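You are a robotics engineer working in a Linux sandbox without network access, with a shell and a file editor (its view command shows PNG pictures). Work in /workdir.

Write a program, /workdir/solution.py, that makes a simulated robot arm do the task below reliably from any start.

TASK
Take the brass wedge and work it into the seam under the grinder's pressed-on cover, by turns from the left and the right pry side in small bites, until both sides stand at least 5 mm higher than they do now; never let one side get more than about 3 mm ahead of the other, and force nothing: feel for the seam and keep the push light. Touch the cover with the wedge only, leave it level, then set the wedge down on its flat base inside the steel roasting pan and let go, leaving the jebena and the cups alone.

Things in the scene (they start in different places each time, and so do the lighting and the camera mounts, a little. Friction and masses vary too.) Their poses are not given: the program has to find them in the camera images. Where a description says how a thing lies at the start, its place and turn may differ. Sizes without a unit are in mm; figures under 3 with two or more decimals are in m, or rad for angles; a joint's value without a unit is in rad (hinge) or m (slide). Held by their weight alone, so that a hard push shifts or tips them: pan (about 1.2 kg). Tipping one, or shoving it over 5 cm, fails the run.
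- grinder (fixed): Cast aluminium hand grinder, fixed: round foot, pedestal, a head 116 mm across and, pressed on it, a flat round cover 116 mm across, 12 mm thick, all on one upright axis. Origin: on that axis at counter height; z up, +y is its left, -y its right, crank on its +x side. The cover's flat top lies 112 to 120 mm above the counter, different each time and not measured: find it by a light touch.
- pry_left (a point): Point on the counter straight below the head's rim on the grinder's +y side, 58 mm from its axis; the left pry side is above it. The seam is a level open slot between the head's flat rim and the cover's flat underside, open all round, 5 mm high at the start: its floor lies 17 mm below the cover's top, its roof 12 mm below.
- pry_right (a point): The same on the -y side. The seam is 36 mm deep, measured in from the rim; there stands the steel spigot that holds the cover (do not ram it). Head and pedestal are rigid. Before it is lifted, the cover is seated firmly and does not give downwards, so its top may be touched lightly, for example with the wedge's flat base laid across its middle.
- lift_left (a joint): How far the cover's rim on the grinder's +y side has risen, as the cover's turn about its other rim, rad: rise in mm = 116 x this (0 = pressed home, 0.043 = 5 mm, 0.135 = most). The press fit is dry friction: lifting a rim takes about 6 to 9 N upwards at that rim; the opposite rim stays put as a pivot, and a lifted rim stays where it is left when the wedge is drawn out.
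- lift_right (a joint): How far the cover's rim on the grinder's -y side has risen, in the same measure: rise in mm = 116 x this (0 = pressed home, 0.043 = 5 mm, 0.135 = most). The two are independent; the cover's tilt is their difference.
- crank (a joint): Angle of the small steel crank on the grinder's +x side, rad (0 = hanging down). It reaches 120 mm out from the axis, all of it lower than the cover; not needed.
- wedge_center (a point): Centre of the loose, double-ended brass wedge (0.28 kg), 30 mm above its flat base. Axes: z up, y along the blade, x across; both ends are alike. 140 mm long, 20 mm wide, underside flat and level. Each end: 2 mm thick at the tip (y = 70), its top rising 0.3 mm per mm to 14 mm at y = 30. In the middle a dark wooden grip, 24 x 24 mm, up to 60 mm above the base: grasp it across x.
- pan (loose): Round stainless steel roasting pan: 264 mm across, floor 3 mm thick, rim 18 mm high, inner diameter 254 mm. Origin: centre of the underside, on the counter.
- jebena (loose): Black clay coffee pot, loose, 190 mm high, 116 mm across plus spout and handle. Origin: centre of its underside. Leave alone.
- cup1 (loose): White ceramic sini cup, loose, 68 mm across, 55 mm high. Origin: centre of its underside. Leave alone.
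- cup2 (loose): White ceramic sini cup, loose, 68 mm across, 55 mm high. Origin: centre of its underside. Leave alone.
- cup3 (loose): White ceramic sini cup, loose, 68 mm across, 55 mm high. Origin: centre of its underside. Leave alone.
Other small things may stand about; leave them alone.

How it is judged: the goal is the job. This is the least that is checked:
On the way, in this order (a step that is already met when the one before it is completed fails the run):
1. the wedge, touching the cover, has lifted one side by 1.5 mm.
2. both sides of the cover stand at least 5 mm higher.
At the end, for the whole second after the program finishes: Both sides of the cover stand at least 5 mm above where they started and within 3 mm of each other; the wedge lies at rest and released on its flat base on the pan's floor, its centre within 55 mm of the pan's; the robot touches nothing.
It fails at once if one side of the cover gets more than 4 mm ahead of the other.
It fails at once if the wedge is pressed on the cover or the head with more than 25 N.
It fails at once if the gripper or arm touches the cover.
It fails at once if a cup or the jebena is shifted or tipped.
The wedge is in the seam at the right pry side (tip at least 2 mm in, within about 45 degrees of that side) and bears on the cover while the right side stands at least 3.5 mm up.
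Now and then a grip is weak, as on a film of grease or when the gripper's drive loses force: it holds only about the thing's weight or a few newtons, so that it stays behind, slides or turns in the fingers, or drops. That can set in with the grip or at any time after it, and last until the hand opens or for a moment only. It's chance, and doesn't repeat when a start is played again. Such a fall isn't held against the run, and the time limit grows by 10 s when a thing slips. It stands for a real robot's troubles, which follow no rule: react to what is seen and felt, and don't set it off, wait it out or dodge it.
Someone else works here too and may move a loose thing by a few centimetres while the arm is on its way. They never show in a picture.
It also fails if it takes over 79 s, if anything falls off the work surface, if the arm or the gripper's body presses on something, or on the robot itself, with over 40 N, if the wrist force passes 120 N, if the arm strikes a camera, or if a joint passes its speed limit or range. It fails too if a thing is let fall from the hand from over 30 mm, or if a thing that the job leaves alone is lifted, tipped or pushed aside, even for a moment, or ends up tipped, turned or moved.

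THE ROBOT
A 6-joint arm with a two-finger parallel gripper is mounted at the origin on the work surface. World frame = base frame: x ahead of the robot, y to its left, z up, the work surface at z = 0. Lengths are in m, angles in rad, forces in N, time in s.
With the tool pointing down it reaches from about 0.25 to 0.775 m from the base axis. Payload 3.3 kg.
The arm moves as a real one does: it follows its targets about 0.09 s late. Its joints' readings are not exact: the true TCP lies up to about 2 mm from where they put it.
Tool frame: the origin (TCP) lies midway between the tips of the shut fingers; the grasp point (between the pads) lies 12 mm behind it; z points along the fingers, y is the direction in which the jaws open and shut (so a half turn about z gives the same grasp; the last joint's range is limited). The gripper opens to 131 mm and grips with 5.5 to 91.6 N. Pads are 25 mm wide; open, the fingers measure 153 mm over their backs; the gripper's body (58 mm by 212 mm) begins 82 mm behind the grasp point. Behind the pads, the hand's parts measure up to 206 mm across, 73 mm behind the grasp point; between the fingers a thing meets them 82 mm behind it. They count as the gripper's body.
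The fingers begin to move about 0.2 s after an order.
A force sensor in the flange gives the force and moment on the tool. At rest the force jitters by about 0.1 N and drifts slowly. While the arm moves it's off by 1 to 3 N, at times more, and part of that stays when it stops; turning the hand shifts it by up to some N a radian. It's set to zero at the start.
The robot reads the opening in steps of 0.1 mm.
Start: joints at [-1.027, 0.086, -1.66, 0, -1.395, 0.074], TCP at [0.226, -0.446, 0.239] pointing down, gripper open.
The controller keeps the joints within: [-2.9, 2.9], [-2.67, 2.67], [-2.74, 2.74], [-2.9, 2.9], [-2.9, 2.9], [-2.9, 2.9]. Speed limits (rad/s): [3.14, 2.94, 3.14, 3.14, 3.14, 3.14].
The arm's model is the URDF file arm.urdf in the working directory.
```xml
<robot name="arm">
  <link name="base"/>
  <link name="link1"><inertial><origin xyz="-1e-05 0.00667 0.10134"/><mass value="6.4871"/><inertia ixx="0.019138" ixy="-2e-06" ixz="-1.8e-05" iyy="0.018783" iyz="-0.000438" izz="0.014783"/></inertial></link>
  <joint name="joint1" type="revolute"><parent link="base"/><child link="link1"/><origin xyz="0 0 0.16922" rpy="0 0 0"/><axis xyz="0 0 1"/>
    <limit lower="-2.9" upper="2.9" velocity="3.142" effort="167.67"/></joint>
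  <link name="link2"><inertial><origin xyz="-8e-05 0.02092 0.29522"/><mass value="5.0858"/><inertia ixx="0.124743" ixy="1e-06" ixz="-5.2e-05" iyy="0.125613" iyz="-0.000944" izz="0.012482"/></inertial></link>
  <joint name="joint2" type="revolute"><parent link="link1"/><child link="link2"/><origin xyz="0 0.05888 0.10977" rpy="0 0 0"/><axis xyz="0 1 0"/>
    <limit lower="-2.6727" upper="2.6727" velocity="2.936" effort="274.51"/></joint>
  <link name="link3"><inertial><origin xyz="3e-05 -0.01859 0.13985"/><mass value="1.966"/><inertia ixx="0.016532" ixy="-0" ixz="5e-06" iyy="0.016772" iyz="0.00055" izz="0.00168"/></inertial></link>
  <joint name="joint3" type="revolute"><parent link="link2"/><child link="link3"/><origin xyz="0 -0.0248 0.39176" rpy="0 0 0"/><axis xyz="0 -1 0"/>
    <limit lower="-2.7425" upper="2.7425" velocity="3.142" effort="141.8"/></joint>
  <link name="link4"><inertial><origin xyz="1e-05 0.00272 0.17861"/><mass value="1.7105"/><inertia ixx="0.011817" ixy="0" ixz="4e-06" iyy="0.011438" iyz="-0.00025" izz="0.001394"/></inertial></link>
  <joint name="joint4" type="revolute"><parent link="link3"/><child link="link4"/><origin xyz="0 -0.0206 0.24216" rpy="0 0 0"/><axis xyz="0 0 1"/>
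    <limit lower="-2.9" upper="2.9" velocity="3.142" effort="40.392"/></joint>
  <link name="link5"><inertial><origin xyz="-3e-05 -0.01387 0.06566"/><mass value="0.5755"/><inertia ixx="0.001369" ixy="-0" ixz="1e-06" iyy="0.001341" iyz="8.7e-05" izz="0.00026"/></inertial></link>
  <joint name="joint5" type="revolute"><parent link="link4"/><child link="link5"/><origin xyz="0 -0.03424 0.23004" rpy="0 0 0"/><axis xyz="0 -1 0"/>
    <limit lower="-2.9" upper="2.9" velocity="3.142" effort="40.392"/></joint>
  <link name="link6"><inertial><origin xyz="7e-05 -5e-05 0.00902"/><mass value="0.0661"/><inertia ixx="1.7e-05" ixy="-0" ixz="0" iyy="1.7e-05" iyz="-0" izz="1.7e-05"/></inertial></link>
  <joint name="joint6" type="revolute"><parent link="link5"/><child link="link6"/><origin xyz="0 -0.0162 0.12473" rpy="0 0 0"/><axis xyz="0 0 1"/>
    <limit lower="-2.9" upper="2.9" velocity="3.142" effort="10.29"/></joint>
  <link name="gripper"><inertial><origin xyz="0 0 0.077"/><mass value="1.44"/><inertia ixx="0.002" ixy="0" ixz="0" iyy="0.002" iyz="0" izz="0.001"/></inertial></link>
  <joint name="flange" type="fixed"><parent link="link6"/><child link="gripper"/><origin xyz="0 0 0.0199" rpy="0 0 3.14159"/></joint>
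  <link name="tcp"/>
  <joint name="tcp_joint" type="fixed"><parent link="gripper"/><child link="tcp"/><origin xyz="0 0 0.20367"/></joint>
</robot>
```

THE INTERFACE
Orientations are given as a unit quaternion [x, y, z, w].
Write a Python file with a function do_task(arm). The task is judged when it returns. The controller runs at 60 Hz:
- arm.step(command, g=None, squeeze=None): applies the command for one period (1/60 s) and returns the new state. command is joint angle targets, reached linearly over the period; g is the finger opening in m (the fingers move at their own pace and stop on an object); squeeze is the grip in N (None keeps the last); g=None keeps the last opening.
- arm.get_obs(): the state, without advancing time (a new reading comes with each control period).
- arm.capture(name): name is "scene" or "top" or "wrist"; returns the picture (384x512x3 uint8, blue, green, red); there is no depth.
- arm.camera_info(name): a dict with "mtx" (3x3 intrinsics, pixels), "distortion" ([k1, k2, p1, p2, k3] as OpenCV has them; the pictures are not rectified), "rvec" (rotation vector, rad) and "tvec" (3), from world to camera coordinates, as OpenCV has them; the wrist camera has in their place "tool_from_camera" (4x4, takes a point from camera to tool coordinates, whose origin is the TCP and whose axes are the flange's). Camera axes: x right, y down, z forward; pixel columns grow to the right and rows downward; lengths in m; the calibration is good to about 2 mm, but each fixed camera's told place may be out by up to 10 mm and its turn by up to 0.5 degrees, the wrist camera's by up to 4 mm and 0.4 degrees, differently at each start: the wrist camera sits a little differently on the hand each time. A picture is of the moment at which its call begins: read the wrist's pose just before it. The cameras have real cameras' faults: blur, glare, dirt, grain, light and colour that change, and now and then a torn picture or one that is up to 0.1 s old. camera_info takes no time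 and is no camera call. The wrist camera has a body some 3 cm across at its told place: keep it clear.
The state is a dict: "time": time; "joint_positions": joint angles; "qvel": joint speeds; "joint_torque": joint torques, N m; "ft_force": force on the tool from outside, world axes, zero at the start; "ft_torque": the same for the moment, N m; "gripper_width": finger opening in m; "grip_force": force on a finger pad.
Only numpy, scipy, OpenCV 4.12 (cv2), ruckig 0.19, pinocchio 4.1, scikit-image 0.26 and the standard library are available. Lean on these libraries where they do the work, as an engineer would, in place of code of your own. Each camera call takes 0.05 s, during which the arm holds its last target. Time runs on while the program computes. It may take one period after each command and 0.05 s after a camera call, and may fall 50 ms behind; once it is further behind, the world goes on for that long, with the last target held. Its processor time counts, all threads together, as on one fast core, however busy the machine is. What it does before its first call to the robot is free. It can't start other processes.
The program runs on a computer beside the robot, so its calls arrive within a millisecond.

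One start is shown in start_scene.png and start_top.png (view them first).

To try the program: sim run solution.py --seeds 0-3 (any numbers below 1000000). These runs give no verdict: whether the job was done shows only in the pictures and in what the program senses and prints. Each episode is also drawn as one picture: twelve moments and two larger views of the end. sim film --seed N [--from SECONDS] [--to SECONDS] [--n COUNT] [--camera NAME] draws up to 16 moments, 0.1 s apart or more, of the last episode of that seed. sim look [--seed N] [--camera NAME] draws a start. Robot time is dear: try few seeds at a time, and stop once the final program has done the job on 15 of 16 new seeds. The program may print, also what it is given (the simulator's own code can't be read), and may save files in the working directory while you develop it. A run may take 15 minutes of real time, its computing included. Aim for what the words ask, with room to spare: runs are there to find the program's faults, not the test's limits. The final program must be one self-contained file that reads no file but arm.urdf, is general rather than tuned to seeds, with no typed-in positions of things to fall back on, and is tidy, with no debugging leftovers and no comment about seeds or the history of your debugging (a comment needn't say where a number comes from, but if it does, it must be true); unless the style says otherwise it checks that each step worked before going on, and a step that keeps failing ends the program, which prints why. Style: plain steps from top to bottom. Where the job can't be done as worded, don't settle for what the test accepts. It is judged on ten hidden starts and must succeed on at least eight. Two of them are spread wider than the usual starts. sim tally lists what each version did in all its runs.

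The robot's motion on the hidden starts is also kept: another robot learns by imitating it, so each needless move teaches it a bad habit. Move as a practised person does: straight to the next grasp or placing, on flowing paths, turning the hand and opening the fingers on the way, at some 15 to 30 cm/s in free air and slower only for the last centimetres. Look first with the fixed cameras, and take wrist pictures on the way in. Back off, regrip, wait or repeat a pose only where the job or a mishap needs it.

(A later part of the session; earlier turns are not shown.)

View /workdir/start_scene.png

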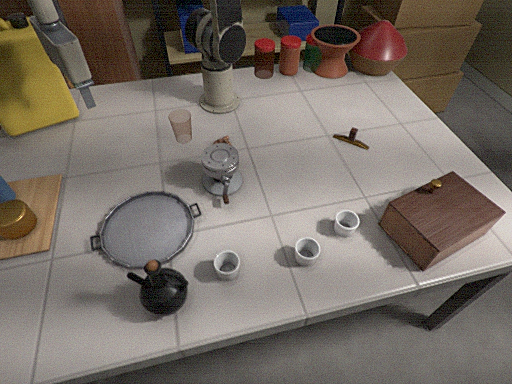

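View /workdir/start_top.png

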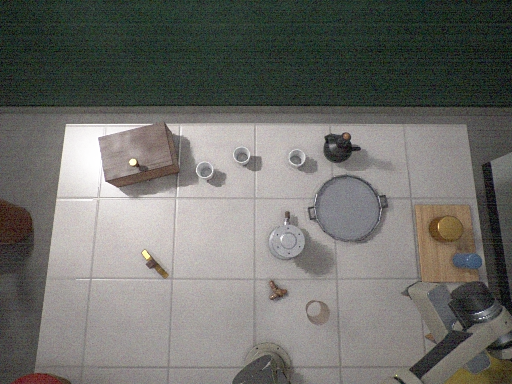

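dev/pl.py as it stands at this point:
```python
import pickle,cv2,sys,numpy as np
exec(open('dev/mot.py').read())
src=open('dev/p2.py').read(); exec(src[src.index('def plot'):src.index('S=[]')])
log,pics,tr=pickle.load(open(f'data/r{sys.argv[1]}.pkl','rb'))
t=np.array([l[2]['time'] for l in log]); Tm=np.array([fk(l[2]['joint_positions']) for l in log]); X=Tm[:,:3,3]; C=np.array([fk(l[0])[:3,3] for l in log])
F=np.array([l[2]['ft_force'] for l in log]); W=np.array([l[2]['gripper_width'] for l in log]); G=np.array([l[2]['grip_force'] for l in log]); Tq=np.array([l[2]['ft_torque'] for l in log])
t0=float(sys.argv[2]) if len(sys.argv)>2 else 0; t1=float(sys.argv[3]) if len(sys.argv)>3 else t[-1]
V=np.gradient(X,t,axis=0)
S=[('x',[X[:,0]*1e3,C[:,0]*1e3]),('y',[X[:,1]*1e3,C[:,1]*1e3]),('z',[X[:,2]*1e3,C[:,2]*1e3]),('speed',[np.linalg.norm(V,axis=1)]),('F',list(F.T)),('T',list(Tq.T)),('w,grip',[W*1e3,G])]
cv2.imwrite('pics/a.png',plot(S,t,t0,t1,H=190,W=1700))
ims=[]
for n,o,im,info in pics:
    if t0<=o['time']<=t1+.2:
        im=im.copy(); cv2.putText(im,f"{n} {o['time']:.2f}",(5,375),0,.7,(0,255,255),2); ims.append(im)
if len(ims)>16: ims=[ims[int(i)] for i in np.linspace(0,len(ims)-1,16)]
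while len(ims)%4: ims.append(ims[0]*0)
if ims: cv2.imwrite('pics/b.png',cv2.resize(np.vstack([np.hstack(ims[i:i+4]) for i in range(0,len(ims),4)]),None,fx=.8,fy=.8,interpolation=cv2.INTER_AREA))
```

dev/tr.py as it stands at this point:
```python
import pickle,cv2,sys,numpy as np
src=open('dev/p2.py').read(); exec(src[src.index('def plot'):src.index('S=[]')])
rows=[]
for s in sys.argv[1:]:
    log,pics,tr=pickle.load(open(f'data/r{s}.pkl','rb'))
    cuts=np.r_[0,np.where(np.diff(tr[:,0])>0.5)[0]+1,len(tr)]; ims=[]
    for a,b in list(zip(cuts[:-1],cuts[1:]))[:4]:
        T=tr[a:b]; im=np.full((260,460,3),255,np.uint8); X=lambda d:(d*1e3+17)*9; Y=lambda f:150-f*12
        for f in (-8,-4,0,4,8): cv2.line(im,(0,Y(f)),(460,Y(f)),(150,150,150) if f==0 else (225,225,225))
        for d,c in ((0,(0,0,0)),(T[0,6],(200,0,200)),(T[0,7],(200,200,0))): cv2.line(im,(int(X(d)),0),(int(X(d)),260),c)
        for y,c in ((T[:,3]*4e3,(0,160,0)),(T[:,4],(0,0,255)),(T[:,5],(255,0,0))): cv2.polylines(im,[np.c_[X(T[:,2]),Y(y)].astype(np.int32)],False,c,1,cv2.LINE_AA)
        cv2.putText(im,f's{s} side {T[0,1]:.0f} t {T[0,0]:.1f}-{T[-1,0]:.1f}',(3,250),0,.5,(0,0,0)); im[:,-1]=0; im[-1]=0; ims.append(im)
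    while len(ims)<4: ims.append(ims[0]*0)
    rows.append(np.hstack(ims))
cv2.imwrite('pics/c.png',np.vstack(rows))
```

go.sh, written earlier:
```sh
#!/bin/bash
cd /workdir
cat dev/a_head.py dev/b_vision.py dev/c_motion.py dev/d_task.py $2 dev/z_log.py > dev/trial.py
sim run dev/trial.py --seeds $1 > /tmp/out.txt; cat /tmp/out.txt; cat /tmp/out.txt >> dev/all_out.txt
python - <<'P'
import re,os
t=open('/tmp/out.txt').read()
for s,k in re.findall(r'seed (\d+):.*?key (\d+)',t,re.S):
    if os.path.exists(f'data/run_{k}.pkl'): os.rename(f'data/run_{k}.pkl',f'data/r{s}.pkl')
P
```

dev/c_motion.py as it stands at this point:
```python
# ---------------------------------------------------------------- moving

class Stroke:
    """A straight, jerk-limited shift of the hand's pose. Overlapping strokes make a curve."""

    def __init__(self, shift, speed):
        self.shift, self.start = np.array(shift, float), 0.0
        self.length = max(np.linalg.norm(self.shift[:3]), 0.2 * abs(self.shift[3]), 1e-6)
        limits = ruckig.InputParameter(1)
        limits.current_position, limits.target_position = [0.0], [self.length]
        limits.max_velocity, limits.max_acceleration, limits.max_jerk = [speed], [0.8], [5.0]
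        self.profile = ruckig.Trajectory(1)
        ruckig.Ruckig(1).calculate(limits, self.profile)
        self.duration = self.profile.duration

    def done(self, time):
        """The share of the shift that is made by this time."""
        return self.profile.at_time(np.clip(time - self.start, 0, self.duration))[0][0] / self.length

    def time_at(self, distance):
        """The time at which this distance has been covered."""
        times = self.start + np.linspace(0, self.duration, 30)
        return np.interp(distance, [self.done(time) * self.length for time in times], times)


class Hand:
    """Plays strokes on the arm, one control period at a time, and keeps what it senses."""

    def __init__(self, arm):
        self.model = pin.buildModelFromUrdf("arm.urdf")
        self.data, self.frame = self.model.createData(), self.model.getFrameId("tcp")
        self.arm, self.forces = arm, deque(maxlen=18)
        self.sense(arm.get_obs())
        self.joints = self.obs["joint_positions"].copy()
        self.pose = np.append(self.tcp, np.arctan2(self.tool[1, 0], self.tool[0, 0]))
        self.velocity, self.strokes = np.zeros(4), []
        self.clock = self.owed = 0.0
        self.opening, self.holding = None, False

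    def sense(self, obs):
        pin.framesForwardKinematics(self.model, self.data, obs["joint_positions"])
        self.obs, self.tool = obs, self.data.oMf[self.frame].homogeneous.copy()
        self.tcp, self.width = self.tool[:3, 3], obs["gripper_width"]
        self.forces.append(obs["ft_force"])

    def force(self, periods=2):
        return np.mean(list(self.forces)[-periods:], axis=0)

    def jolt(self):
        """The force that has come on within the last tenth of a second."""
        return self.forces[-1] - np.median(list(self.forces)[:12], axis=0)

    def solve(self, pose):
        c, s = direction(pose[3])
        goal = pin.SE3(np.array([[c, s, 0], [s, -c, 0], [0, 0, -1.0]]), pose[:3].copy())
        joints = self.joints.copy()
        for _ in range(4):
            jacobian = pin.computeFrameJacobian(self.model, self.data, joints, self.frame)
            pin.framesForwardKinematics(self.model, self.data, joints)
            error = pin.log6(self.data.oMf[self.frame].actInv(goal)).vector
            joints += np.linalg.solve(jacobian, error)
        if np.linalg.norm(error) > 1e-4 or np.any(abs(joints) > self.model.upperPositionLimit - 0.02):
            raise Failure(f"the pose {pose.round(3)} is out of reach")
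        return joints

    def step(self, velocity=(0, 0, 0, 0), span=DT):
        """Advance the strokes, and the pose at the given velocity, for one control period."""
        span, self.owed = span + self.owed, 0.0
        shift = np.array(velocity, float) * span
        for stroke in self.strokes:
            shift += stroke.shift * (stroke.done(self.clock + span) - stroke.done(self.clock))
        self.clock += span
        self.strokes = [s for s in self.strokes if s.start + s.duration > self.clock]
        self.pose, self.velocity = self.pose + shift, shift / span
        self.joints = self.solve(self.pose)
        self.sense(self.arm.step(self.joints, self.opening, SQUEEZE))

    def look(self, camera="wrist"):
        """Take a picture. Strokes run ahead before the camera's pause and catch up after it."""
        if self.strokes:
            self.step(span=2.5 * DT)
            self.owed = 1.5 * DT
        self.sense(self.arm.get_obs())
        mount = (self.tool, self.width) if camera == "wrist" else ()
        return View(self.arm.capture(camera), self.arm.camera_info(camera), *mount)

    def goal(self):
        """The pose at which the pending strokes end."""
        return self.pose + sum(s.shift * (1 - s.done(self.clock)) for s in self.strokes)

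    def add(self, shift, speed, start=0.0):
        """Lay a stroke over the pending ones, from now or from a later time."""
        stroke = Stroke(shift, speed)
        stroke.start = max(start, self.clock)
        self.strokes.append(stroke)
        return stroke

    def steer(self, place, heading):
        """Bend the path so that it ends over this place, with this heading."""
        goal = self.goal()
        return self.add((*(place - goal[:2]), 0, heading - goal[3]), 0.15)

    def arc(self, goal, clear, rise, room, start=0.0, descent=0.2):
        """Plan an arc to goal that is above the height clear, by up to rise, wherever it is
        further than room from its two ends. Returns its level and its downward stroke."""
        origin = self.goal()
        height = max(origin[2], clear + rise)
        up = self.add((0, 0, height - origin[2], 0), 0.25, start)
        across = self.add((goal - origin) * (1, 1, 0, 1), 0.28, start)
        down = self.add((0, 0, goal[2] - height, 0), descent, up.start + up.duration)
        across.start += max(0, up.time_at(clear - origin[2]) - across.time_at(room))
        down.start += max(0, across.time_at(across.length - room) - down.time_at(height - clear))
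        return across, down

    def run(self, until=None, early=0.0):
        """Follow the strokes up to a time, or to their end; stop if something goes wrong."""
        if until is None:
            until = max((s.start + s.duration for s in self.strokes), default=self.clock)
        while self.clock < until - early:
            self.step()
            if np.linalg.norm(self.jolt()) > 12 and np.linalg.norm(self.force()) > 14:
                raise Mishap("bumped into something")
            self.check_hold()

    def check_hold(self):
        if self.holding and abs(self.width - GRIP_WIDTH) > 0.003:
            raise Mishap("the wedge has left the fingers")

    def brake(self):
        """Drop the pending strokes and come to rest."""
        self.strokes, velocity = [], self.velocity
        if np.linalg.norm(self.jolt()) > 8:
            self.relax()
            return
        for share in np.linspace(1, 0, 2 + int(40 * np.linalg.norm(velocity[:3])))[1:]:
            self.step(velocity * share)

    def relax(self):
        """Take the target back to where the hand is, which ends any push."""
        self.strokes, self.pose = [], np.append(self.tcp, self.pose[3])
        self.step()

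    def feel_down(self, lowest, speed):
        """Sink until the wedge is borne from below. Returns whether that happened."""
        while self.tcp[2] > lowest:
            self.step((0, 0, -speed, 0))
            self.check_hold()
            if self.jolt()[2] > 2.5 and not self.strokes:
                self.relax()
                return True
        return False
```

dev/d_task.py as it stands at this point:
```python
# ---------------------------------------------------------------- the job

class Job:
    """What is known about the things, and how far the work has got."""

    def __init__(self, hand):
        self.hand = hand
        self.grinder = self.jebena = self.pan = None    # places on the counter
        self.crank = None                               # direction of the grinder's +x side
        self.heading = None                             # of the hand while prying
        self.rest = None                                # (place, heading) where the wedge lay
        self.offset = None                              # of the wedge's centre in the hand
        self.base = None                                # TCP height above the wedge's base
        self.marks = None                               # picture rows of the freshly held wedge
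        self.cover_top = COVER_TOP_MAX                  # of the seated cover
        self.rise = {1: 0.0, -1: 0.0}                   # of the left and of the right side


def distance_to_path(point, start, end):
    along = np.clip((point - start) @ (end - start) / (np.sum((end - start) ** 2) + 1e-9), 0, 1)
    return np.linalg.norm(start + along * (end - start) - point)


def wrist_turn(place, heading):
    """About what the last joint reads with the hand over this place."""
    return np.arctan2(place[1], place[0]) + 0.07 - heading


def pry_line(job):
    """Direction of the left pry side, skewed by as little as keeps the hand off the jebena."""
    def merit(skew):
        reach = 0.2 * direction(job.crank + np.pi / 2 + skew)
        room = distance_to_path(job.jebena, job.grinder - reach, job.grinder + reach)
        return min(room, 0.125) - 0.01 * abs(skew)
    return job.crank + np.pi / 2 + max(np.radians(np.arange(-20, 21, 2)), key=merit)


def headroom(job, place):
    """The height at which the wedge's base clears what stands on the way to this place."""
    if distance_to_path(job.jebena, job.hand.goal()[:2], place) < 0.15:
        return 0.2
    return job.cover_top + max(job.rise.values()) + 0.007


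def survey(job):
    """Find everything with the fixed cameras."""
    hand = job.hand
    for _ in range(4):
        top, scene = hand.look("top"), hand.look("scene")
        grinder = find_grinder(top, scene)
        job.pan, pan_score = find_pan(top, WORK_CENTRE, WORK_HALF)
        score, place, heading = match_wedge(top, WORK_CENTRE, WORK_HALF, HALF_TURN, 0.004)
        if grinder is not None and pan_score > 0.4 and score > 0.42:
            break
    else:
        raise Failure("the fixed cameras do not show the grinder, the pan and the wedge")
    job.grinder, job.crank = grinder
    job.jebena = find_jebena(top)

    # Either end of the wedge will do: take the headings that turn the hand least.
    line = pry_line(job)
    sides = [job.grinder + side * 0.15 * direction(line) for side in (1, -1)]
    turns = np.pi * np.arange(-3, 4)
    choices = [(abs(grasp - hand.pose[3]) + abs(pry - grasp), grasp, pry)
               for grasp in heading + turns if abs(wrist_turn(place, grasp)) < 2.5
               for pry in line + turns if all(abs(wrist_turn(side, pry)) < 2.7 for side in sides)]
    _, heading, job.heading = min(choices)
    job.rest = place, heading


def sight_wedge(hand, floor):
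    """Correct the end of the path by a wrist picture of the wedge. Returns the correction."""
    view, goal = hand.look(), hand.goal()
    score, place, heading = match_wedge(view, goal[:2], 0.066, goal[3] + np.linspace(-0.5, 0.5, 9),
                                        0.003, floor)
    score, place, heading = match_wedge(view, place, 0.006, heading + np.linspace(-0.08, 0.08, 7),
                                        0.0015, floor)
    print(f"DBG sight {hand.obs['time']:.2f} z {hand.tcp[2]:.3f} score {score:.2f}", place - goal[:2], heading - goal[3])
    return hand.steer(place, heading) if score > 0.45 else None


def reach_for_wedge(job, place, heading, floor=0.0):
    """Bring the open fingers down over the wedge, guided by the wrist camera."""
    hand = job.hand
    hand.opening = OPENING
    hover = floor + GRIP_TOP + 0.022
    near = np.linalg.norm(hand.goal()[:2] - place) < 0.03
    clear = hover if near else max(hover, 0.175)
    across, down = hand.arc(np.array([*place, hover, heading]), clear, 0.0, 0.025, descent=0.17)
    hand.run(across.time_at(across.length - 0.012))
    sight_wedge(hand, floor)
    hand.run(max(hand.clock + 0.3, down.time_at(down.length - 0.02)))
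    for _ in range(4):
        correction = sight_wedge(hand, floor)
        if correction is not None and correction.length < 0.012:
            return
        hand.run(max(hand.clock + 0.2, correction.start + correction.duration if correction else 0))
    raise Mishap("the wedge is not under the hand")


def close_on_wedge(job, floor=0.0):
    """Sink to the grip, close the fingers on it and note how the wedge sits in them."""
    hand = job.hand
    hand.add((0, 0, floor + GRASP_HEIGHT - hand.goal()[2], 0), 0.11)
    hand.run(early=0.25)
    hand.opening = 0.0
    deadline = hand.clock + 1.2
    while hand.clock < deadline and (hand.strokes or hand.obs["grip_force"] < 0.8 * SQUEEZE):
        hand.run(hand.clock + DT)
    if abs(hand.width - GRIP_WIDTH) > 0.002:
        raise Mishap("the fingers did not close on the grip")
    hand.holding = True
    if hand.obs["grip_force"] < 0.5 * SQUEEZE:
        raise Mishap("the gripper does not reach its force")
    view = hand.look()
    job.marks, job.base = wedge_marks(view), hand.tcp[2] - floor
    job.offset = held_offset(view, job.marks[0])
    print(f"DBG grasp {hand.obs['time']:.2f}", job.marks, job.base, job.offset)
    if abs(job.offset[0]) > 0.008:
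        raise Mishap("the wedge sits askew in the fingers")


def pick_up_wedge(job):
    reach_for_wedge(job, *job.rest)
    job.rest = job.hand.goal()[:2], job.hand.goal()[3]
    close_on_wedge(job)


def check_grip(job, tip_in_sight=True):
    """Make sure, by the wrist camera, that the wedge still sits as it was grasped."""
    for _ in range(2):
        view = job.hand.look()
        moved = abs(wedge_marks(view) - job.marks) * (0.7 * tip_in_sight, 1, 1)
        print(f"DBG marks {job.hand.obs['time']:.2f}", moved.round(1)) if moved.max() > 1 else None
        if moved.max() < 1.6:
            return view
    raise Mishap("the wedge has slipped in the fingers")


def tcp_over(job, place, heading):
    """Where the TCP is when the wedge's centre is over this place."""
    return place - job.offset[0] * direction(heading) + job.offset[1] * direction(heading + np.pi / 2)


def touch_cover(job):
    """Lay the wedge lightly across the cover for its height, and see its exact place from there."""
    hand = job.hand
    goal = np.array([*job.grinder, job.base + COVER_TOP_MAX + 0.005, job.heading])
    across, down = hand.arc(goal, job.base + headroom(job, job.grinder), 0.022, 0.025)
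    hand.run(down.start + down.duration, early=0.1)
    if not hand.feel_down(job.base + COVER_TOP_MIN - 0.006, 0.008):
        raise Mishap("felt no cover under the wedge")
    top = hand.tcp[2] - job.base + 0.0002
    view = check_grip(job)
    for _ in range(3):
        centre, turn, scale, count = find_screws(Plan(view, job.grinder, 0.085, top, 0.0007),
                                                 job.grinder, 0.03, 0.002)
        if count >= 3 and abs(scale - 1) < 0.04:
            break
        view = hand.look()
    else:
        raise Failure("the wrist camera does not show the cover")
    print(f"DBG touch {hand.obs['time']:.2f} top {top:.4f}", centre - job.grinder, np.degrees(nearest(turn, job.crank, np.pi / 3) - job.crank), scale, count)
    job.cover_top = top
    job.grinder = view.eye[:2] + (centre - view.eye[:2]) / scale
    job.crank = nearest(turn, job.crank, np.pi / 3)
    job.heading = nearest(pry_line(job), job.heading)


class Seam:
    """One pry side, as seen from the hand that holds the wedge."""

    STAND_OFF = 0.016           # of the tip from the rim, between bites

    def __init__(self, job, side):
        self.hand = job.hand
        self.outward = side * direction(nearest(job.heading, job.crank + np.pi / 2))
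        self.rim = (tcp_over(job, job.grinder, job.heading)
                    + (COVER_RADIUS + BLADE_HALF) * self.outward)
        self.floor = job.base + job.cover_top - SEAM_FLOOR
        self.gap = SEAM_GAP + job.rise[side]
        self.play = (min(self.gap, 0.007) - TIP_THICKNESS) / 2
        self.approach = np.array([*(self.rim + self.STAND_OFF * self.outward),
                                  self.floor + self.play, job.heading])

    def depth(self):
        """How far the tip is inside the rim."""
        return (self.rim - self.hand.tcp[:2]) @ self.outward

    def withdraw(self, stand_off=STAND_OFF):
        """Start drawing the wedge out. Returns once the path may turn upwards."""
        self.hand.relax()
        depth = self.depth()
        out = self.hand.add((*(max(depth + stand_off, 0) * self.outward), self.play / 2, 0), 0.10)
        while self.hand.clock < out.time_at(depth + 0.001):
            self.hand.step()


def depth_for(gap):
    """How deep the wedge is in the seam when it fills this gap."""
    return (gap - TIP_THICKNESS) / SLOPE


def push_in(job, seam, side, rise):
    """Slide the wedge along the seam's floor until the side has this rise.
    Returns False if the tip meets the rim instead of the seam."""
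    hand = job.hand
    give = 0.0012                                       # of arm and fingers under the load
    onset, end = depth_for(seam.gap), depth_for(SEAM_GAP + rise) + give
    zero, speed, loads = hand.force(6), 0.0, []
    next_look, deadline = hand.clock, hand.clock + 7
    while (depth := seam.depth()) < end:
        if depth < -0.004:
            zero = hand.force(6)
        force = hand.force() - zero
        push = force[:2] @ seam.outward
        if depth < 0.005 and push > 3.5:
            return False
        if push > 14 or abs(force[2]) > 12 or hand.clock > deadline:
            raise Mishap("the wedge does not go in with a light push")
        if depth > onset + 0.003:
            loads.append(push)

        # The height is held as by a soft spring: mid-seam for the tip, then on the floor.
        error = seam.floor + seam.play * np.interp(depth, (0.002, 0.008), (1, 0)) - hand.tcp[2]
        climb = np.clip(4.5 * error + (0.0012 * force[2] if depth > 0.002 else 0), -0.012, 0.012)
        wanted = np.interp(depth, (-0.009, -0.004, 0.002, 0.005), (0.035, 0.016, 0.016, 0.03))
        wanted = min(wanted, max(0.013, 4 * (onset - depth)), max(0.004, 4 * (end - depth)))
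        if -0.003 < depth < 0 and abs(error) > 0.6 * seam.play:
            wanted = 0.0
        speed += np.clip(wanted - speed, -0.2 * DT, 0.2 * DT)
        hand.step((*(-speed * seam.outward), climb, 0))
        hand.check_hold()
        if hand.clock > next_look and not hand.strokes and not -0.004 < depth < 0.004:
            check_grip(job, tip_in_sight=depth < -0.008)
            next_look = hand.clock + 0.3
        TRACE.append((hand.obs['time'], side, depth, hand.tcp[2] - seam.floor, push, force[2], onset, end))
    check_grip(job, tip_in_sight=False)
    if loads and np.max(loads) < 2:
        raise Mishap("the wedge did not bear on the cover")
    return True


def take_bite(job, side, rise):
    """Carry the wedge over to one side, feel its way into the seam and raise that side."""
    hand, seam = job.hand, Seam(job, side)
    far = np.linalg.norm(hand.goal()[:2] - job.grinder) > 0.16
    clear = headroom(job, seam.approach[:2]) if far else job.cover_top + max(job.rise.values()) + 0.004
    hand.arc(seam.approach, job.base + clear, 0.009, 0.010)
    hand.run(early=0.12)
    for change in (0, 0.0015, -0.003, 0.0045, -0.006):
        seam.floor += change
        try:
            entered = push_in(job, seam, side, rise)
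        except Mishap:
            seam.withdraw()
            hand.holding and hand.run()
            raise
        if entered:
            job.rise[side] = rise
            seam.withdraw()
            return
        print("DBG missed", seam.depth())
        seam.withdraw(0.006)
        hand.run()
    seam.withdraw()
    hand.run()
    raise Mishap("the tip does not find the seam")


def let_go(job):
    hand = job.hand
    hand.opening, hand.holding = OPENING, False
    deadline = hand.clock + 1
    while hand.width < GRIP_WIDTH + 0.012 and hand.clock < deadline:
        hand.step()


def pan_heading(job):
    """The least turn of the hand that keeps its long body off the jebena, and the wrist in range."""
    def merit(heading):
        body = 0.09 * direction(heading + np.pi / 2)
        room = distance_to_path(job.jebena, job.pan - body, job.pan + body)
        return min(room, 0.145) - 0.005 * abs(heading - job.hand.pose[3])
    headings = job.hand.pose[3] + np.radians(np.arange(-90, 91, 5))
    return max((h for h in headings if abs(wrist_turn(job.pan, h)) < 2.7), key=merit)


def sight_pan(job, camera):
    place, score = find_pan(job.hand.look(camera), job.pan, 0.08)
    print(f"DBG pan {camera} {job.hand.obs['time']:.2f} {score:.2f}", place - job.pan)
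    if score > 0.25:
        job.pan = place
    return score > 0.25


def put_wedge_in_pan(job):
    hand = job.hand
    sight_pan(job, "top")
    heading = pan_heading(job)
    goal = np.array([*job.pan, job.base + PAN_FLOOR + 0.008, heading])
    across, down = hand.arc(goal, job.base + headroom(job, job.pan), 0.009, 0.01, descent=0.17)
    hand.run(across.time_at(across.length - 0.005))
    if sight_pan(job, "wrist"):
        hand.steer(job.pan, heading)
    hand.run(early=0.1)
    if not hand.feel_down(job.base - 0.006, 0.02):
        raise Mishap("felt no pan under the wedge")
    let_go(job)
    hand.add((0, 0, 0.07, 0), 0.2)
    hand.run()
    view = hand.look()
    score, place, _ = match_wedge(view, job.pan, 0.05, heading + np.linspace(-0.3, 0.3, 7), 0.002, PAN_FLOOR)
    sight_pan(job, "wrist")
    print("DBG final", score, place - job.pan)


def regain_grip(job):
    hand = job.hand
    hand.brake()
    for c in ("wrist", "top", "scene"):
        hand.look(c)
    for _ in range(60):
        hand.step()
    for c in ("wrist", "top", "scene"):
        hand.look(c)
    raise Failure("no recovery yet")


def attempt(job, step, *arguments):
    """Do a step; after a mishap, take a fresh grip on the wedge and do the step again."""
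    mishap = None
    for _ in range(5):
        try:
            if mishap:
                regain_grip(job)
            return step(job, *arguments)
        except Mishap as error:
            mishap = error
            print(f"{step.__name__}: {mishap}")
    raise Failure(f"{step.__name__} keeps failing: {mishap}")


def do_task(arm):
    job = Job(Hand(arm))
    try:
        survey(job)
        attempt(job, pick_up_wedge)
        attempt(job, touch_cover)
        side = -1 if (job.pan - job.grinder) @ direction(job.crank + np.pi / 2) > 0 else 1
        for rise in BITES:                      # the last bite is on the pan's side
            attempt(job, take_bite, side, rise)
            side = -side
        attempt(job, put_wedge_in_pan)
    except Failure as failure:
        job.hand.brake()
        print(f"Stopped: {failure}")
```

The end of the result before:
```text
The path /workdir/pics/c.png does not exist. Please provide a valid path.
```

```bash
cd /workdir; python - <<'E'
s=open('dev/c_motion.py').read()
s=s.replace('''        self.opening, self.holding = None, False
''','''        self.opening, self.holding, self.firm = None, False, False
''')
s=s.replace('''            raise Mishap("the wedge has left the fingers")
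''','''            self.holding = self.firm = False
            raise Mishap("the wedge has left the fingers")
        if self.firm and self.obs["grip_force"] < SQUEEZE / 2:
            self.firm = False
            raise Mishap("the grip has gone weak")
''')
open('dev/c_motion.py','w').write(s)

s=open('dev/d_task.py').read()
def sub(a,b,new):
    global s
    i=s.index(a); j=s.index(b,i); s=s[:i]+new+s[j:]
sub("def headroom","def survey",'''def cover_height(job):
    return job.cover_top + max(job.rise.values())


def headroom(job, place):
    """The height at which the wedge's base clears what stands on the way to this place."""
    start = job.hand.goal()[:2]
    if distance_to_path(job.jebena, start, place) < 0.13:
        return 0.2
    if distance_to_path(job.grinder, start, place) < 0.135:
        return cover_height(job) + 0.005
    return 0.075


''')
s=s.replace('''    hand.holding = True
    if hand.obs["grip_force"] < 0.5 * SQUEEZE:
        raise Mishap("the gripper does not reach its force")
''','''    hand.holding = hand.firm = True
    job.marks, job.base = None, hand.tcp[2] - floor
    hand.check_hold()
''')
s=s.replace('''    job.marks, job.base = wedge_marks(view), hand.tcp[2] - floor
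    job.offset = held_offset(view, job.marks[0])
    print(f"DBG grasp {hand.obs['time']:.2f}", job.marks, job.base, job.offset)
    if abs(job.offset[0]) > 0.008:
        raise Mishap("the wedge sits askew in the fingers")
''','''    marks = wedge_marks(view)
    job.offset = held_offset(view, marks[0])
    print(f"DBG grasp {hand.obs['time']:.2f}", marks, job.base, job.offset)
    if abs(job.offset[0]) > 0.008:
        raise Mishap("the wedge sits askew in the fingers")
    job.marks = marks
''')
s=s.replace('''def pick_up_wedge(job):
    reach_for_wedge(job, *job.rest)
    job.rest = job.hand.goal()[:2], job.hand.goal()[3]
    close_on_wedge(job)
''','''def pick_up_wedge(job):
    if not job.hand.holding:
        reach_for_wedge(job, *job.rest)
        job.rest = job.hand.goal()[:2], job.hand.goal()[3]
        close_on_wedge(job)
''')
s=s.replace('''    raise Mishap("the wedge has slipped in the fingers")''','''    job.marks = None
    raise Mishap("the wedge has slipped in the fingers")''')
s=s.replace('''    hand.run(down.start + down.duration, early=0.1)
''','''    hand.run(across.start)
    check_grip(job)
    hand.run(down.start + down.duration, early=0.1)
''')
sub("def take_bite","def pan_heading",'''def take_bite(job, side, rise):
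    """Carry the wedge over to one side, feel its way into the seam and raise that side."""
    hand, seam = job.hand, Seam(job, side)
    hand.arc(seam.approach, job.base + headroom(job, seam.approach[:2]), 0.009, 0.010)
    if seam.depth() > 0.2:
        hand.run(hand.clock + 0.15)
        check_grip(job)
    hand.run(early=0.12)
    try:
        for change in (0, 0.0015, -0.003, 0.0045, -0.006):
            seam.floor += change
            if push_in(job, seam, rise):
                job.rise[side] = rise
                seam.withdraw()
                return
            print("DBG missed", seam.depth())
            seam.withdraw(0.006)
            hand.run()
        job.marks = None
        raise Mishap("the tip does not find the seam")
    except Mishap:
        seam.withdraw(0.03)
        while hand.strokes:
            hand.step()
        raise


def let_go(hand):
    hand.opening, hand.holding, hand.firm = OPENING, False, False
    deadline = hand.clock + 1
    while hand.width < GRIP_WIDTH + 0.012 and hand.clock < deadline:
        hand.step()


''')
s=s.replace("def push_in(job, seam, side, rise)","def push_in(job, seam, rise)").replace("hand.obs['time'], side, depth","hand.obs['time'], np.sign(seam.outward[1]), depth").replace("let_go(job)","let_go(hand)")
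s=s.replace('''        if push > 14 or abs(force[2]) > 12 or hand.clock > deadline:
''','''        if push > 14 or abs(force[2]) > 12 or hand.clock > deadline:
            job.marks = None
''')
sub("def regain_grip","def attempt",'''def set_down(job):
    """Stand the held wedge on the nearest free spot and let go. Returns that spot's height."""
    hand, (place, heading), floor = job.hand, job.rest, 0.0
    hand.firm = False
    if np.linalg.norm(job.pan - hand.tcp[:2]) < np.linalg.norm(place - hand.tcp[:2]):
        sight_pan(job, "top")
        place, heading, floor = job.pan, pan_heading(job), PAN_FLOOR
    sag = 0.03                                          # of a wedge that has slid or turned
    goal = np.array([*place, min(floor + job.base + sag, hand.pose[2]), heading])
    if np.linalg.norm(place - hand.pose[:2]) < 0.025:
        hand.add(goal - hand.pose, 0.15)
    else:
        hand.arc(goal, job.base + headroom(job, place) + sag, 0.005, 0.01)
    hand.run(early=0.1)
    hand.feel_down(floor + job.base - 0.001, 0.025)
    let_go(hand)
    return floor


def find_lost_wedge(job):
    """Search the cameras' pictures for the wedge: its place, heading and the height it rests at."""
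    hand = job.hand
    for camera in ("wrist", "top", "scene") * 2:
        view = hand.look(camera)
        reach = 0.12 if camera == "wrist" else 0.3
        score, place, heading = match_wedge(view, hand.tcp[:2], reach, HALF_TURN, 0.004)
        found = [(score, place, heading, PAN_FLOOR * (np.linalg.norm(place - job.pan) < 0.1))]
        if np.linalg.norm(job.grinder - hand.tcp[:2]) < 0.15:
            top = cover_height(job)
            found.append((*match_wedge(view, job.grinder, 0.05, HALF_TURN, 0.004, top), top))
        score, place, heading, floor = max(found, key=lambda match: match[0])
        print("DBG lost", camera, found)
        if score > 0.5:
            heading = nearest(heading, hand.pose[3])
            if abs(wrist_turn(place, heading)) > 2.5:
                heading += np.pi * np.sign(wrist_turn(place, heading))
            return place, heading, floor
        if camera == "scene":
            hand.add((0, 0, max(0.26 - hand.pose[2], 0), 0), 0.25)
            hand.run()
    raise Failure("cannot find the wedge again")


def regain_grip(job):
    """Get the wedge firmly and squarely into the fingers again."""
    hand = job.hand
    hand.brake()
    hand.check_hold()
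    if hand.holding and job.marks is not None and hand.obs["grip_force"] > 0.8 * SQUEEZE:
        check_grip(job)
        hand.firm = True
        return
    if not hand.holding:
        hand.opening = OPENING
        hand.add((0, 0, max(0.11 - hand.pose[2], 0), 0), 0.2)
        hand.run(hand.clock + 0.55)
        place, heading, floor = find_lost_wedge(job)
        reach_for_wedge(job, place, heading, floor)
        close_on_wedge(job, floor)
        may_lean = (np.linalg.norm(place - job.grinder) < 0.145
                    or 0.055 < np.linalg.norm(place - job.pan) < 0.2)
        if not may_lean:
            return
    floor = set_down(job)
    hand.run(hand.clock + 0.2)
    if sight_wedge(hand, floor) is None:
        raise Mishap("the wedge does not stand where it was set down")
    hand.run(early=0.2)
    close_on_wedge(job, floor)


''')
s=s.replace("    for _ in range(5):\n        try:\n            if mishap","    for _ in range(6):\n        try:\n            if mishap").replace('''print(f"{step.__name__}: {mishap}")''','''print(f"{job.hand.obs['time']:.1f} s, {step.__name__}: {mishap}")''')
open('dev/d_task.py','w').write(s)
E
dev/go.sh 3; python dev/pl.py 3; python dev/tr.py 3
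```

View /workdir/pics/a.png

View /workdir/pics/c.png

```text
seed 3: ran (62.46 s, 0.29 s of it while the program computed)
  peaks (forces smoothed over 0.04 s; joint_speed as a share of its limit): {'wrist_N': 40.11, 'joint_speed': 0.43}; upsets: ['wedge was moved 25 mm at 1.1 s']
  printed:
    DBG sight 1.72 z 0.172 score 0.82 [-0.009  0.033] 0.05333333333333323
    DBG sight 2.07 z 0.115 score 0.83 [-0.0045 -0.003 ] 0.0
    DBG grasp 3.03 [ 84.2769 195.9276 276.8752] 0.032869133306381804 [0.0015 0.    ]
    DBG touch 5.87 top 0.1160 [-0.0029  0.0078] 0.5427602350092926 0.9999757656720298 4
    DBG marks 9.62 [0.  0.2 1.1]
    DBG marks 19.35 [0.  0.  2.7]
    DBG marks 19.40 [0.  0.  2.7]
    20.3 s, take_bite: the wedge has slipped in the fingers
    DBG sight 23.43 z 0.032 score 0.78 [-0.0015 -0.003 ] 0.0
    DBG grasp 24.02 [ 89.1128 199.7819 282.1401] 0.03250937511282434 [-0.0011  0.0003]
    DBG marks 27.50 [0.  0.6 2.2]
    DBG marks 27.55 [0.  0.7 2.2]
    28.4 s, take_bite: the wedge has slipped in the fingers
    DBG sight 31.55 z 0.032 score 0.76 [0. 0.] 0.0
    DBG grasp 32.05 [ 89.1956 200.5342 282.8905] 0.032119405715845345 [-0.0011  0.    ]
    DBG marks 35.52 [0.  0.2 2.1]
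    DBG marks 35.57 [0.  0.2 2.2]
    36.4 s, take_bite: the wedge has slipped in the fingers
    DBG sight 39.57 z 0.032 score 0.76 [0. 0.] 0.0
    DBG grasp 40.07 [ 89.3183 199.8538 283.0065] 0.032193664248046844 [-0.0012 -0.0003]
    DBG marks 43.55 [0.  0.9 2.3]
    DBG marks 43.60 [0.  0.8 2.4]
    44.5 s, take_bite: the wedge has slipped in the fingers
    DBG sight 47.60 z 0.031 score 0.75 [0. 0.] 0.0
    DBG grasp 48.10 [ 89.4752 200.3647 282.5566] 0.03281055610106259 [-0.0013  0.    ]
    DBG marks 51.58 [0.  0.3 2.1]
    DBG marks 51.63 [0.  0.2 2.2]
    52.5 s, take_bite: the wedge has slipped in the fingers
    DBG sight 55.63 z 0.032 score 0.76 [ 0. -0.] 0.0
    DBG grasp 56.13 [ 89.7215 200.4379 283.3973] 0.03222707605757438 [-0.0014  0.    ]
    DBG marks 59.63 [0.  0.5 1.4]
    DBG marks 60.00 [ 0.   0.3 14.6]
    DBG marks 60.05 [ 0.   0.5 14.6]
    60.9 s, take_bite: the wedge has slipped in the fingers
    Stopped: take_bite keeps failing: the wedge has slipped in the fingers
    key 778450 end 60.95
seed 3 drawn, picture: /workdir/pics/film_31_3.png
1 run
```

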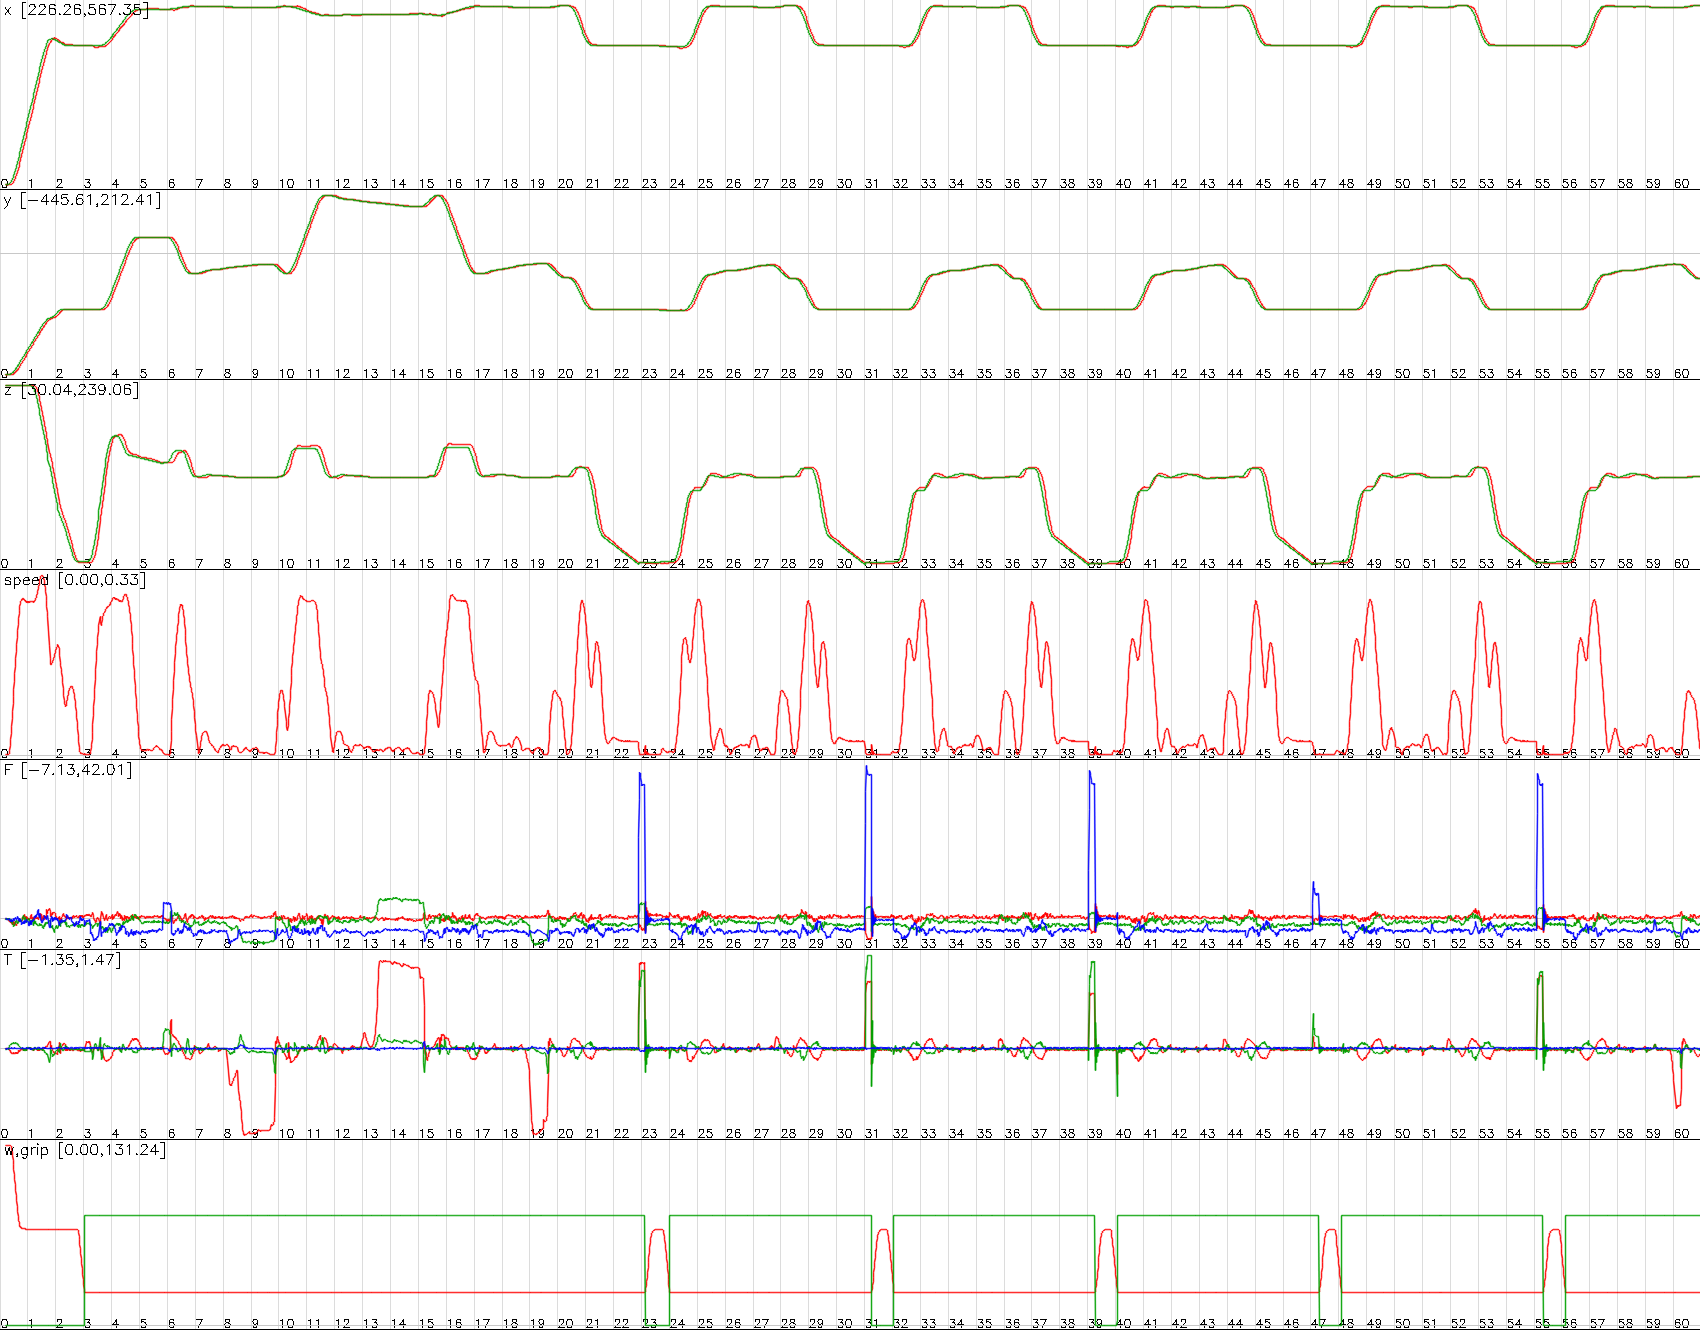

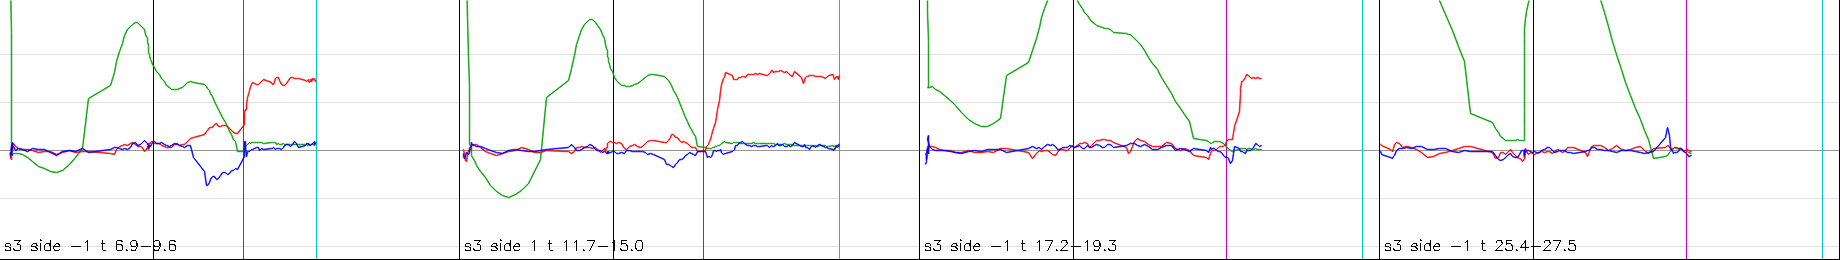

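```bash
cd /workdir; python - <<'E'
import pickle,cv2,numpy as np
log,pics,tr=pickle.load(open('data/r3.pkl','rb'))
ims=[]
for T in (3.03,9.62,14.9,19.35,60.0):
    n,o,im,info=min(pics,key=lambda p:abs(p[1]['time']-T))
    ims.append(cv2.resize(im[50:320,180:300],None,fx=3,fy=3,interpolation=cv2.INTER_CUBIC))
cv2.imwrite('pics/b.png',np.hstack(ims))
E
```

View /workdir/pics/b.png

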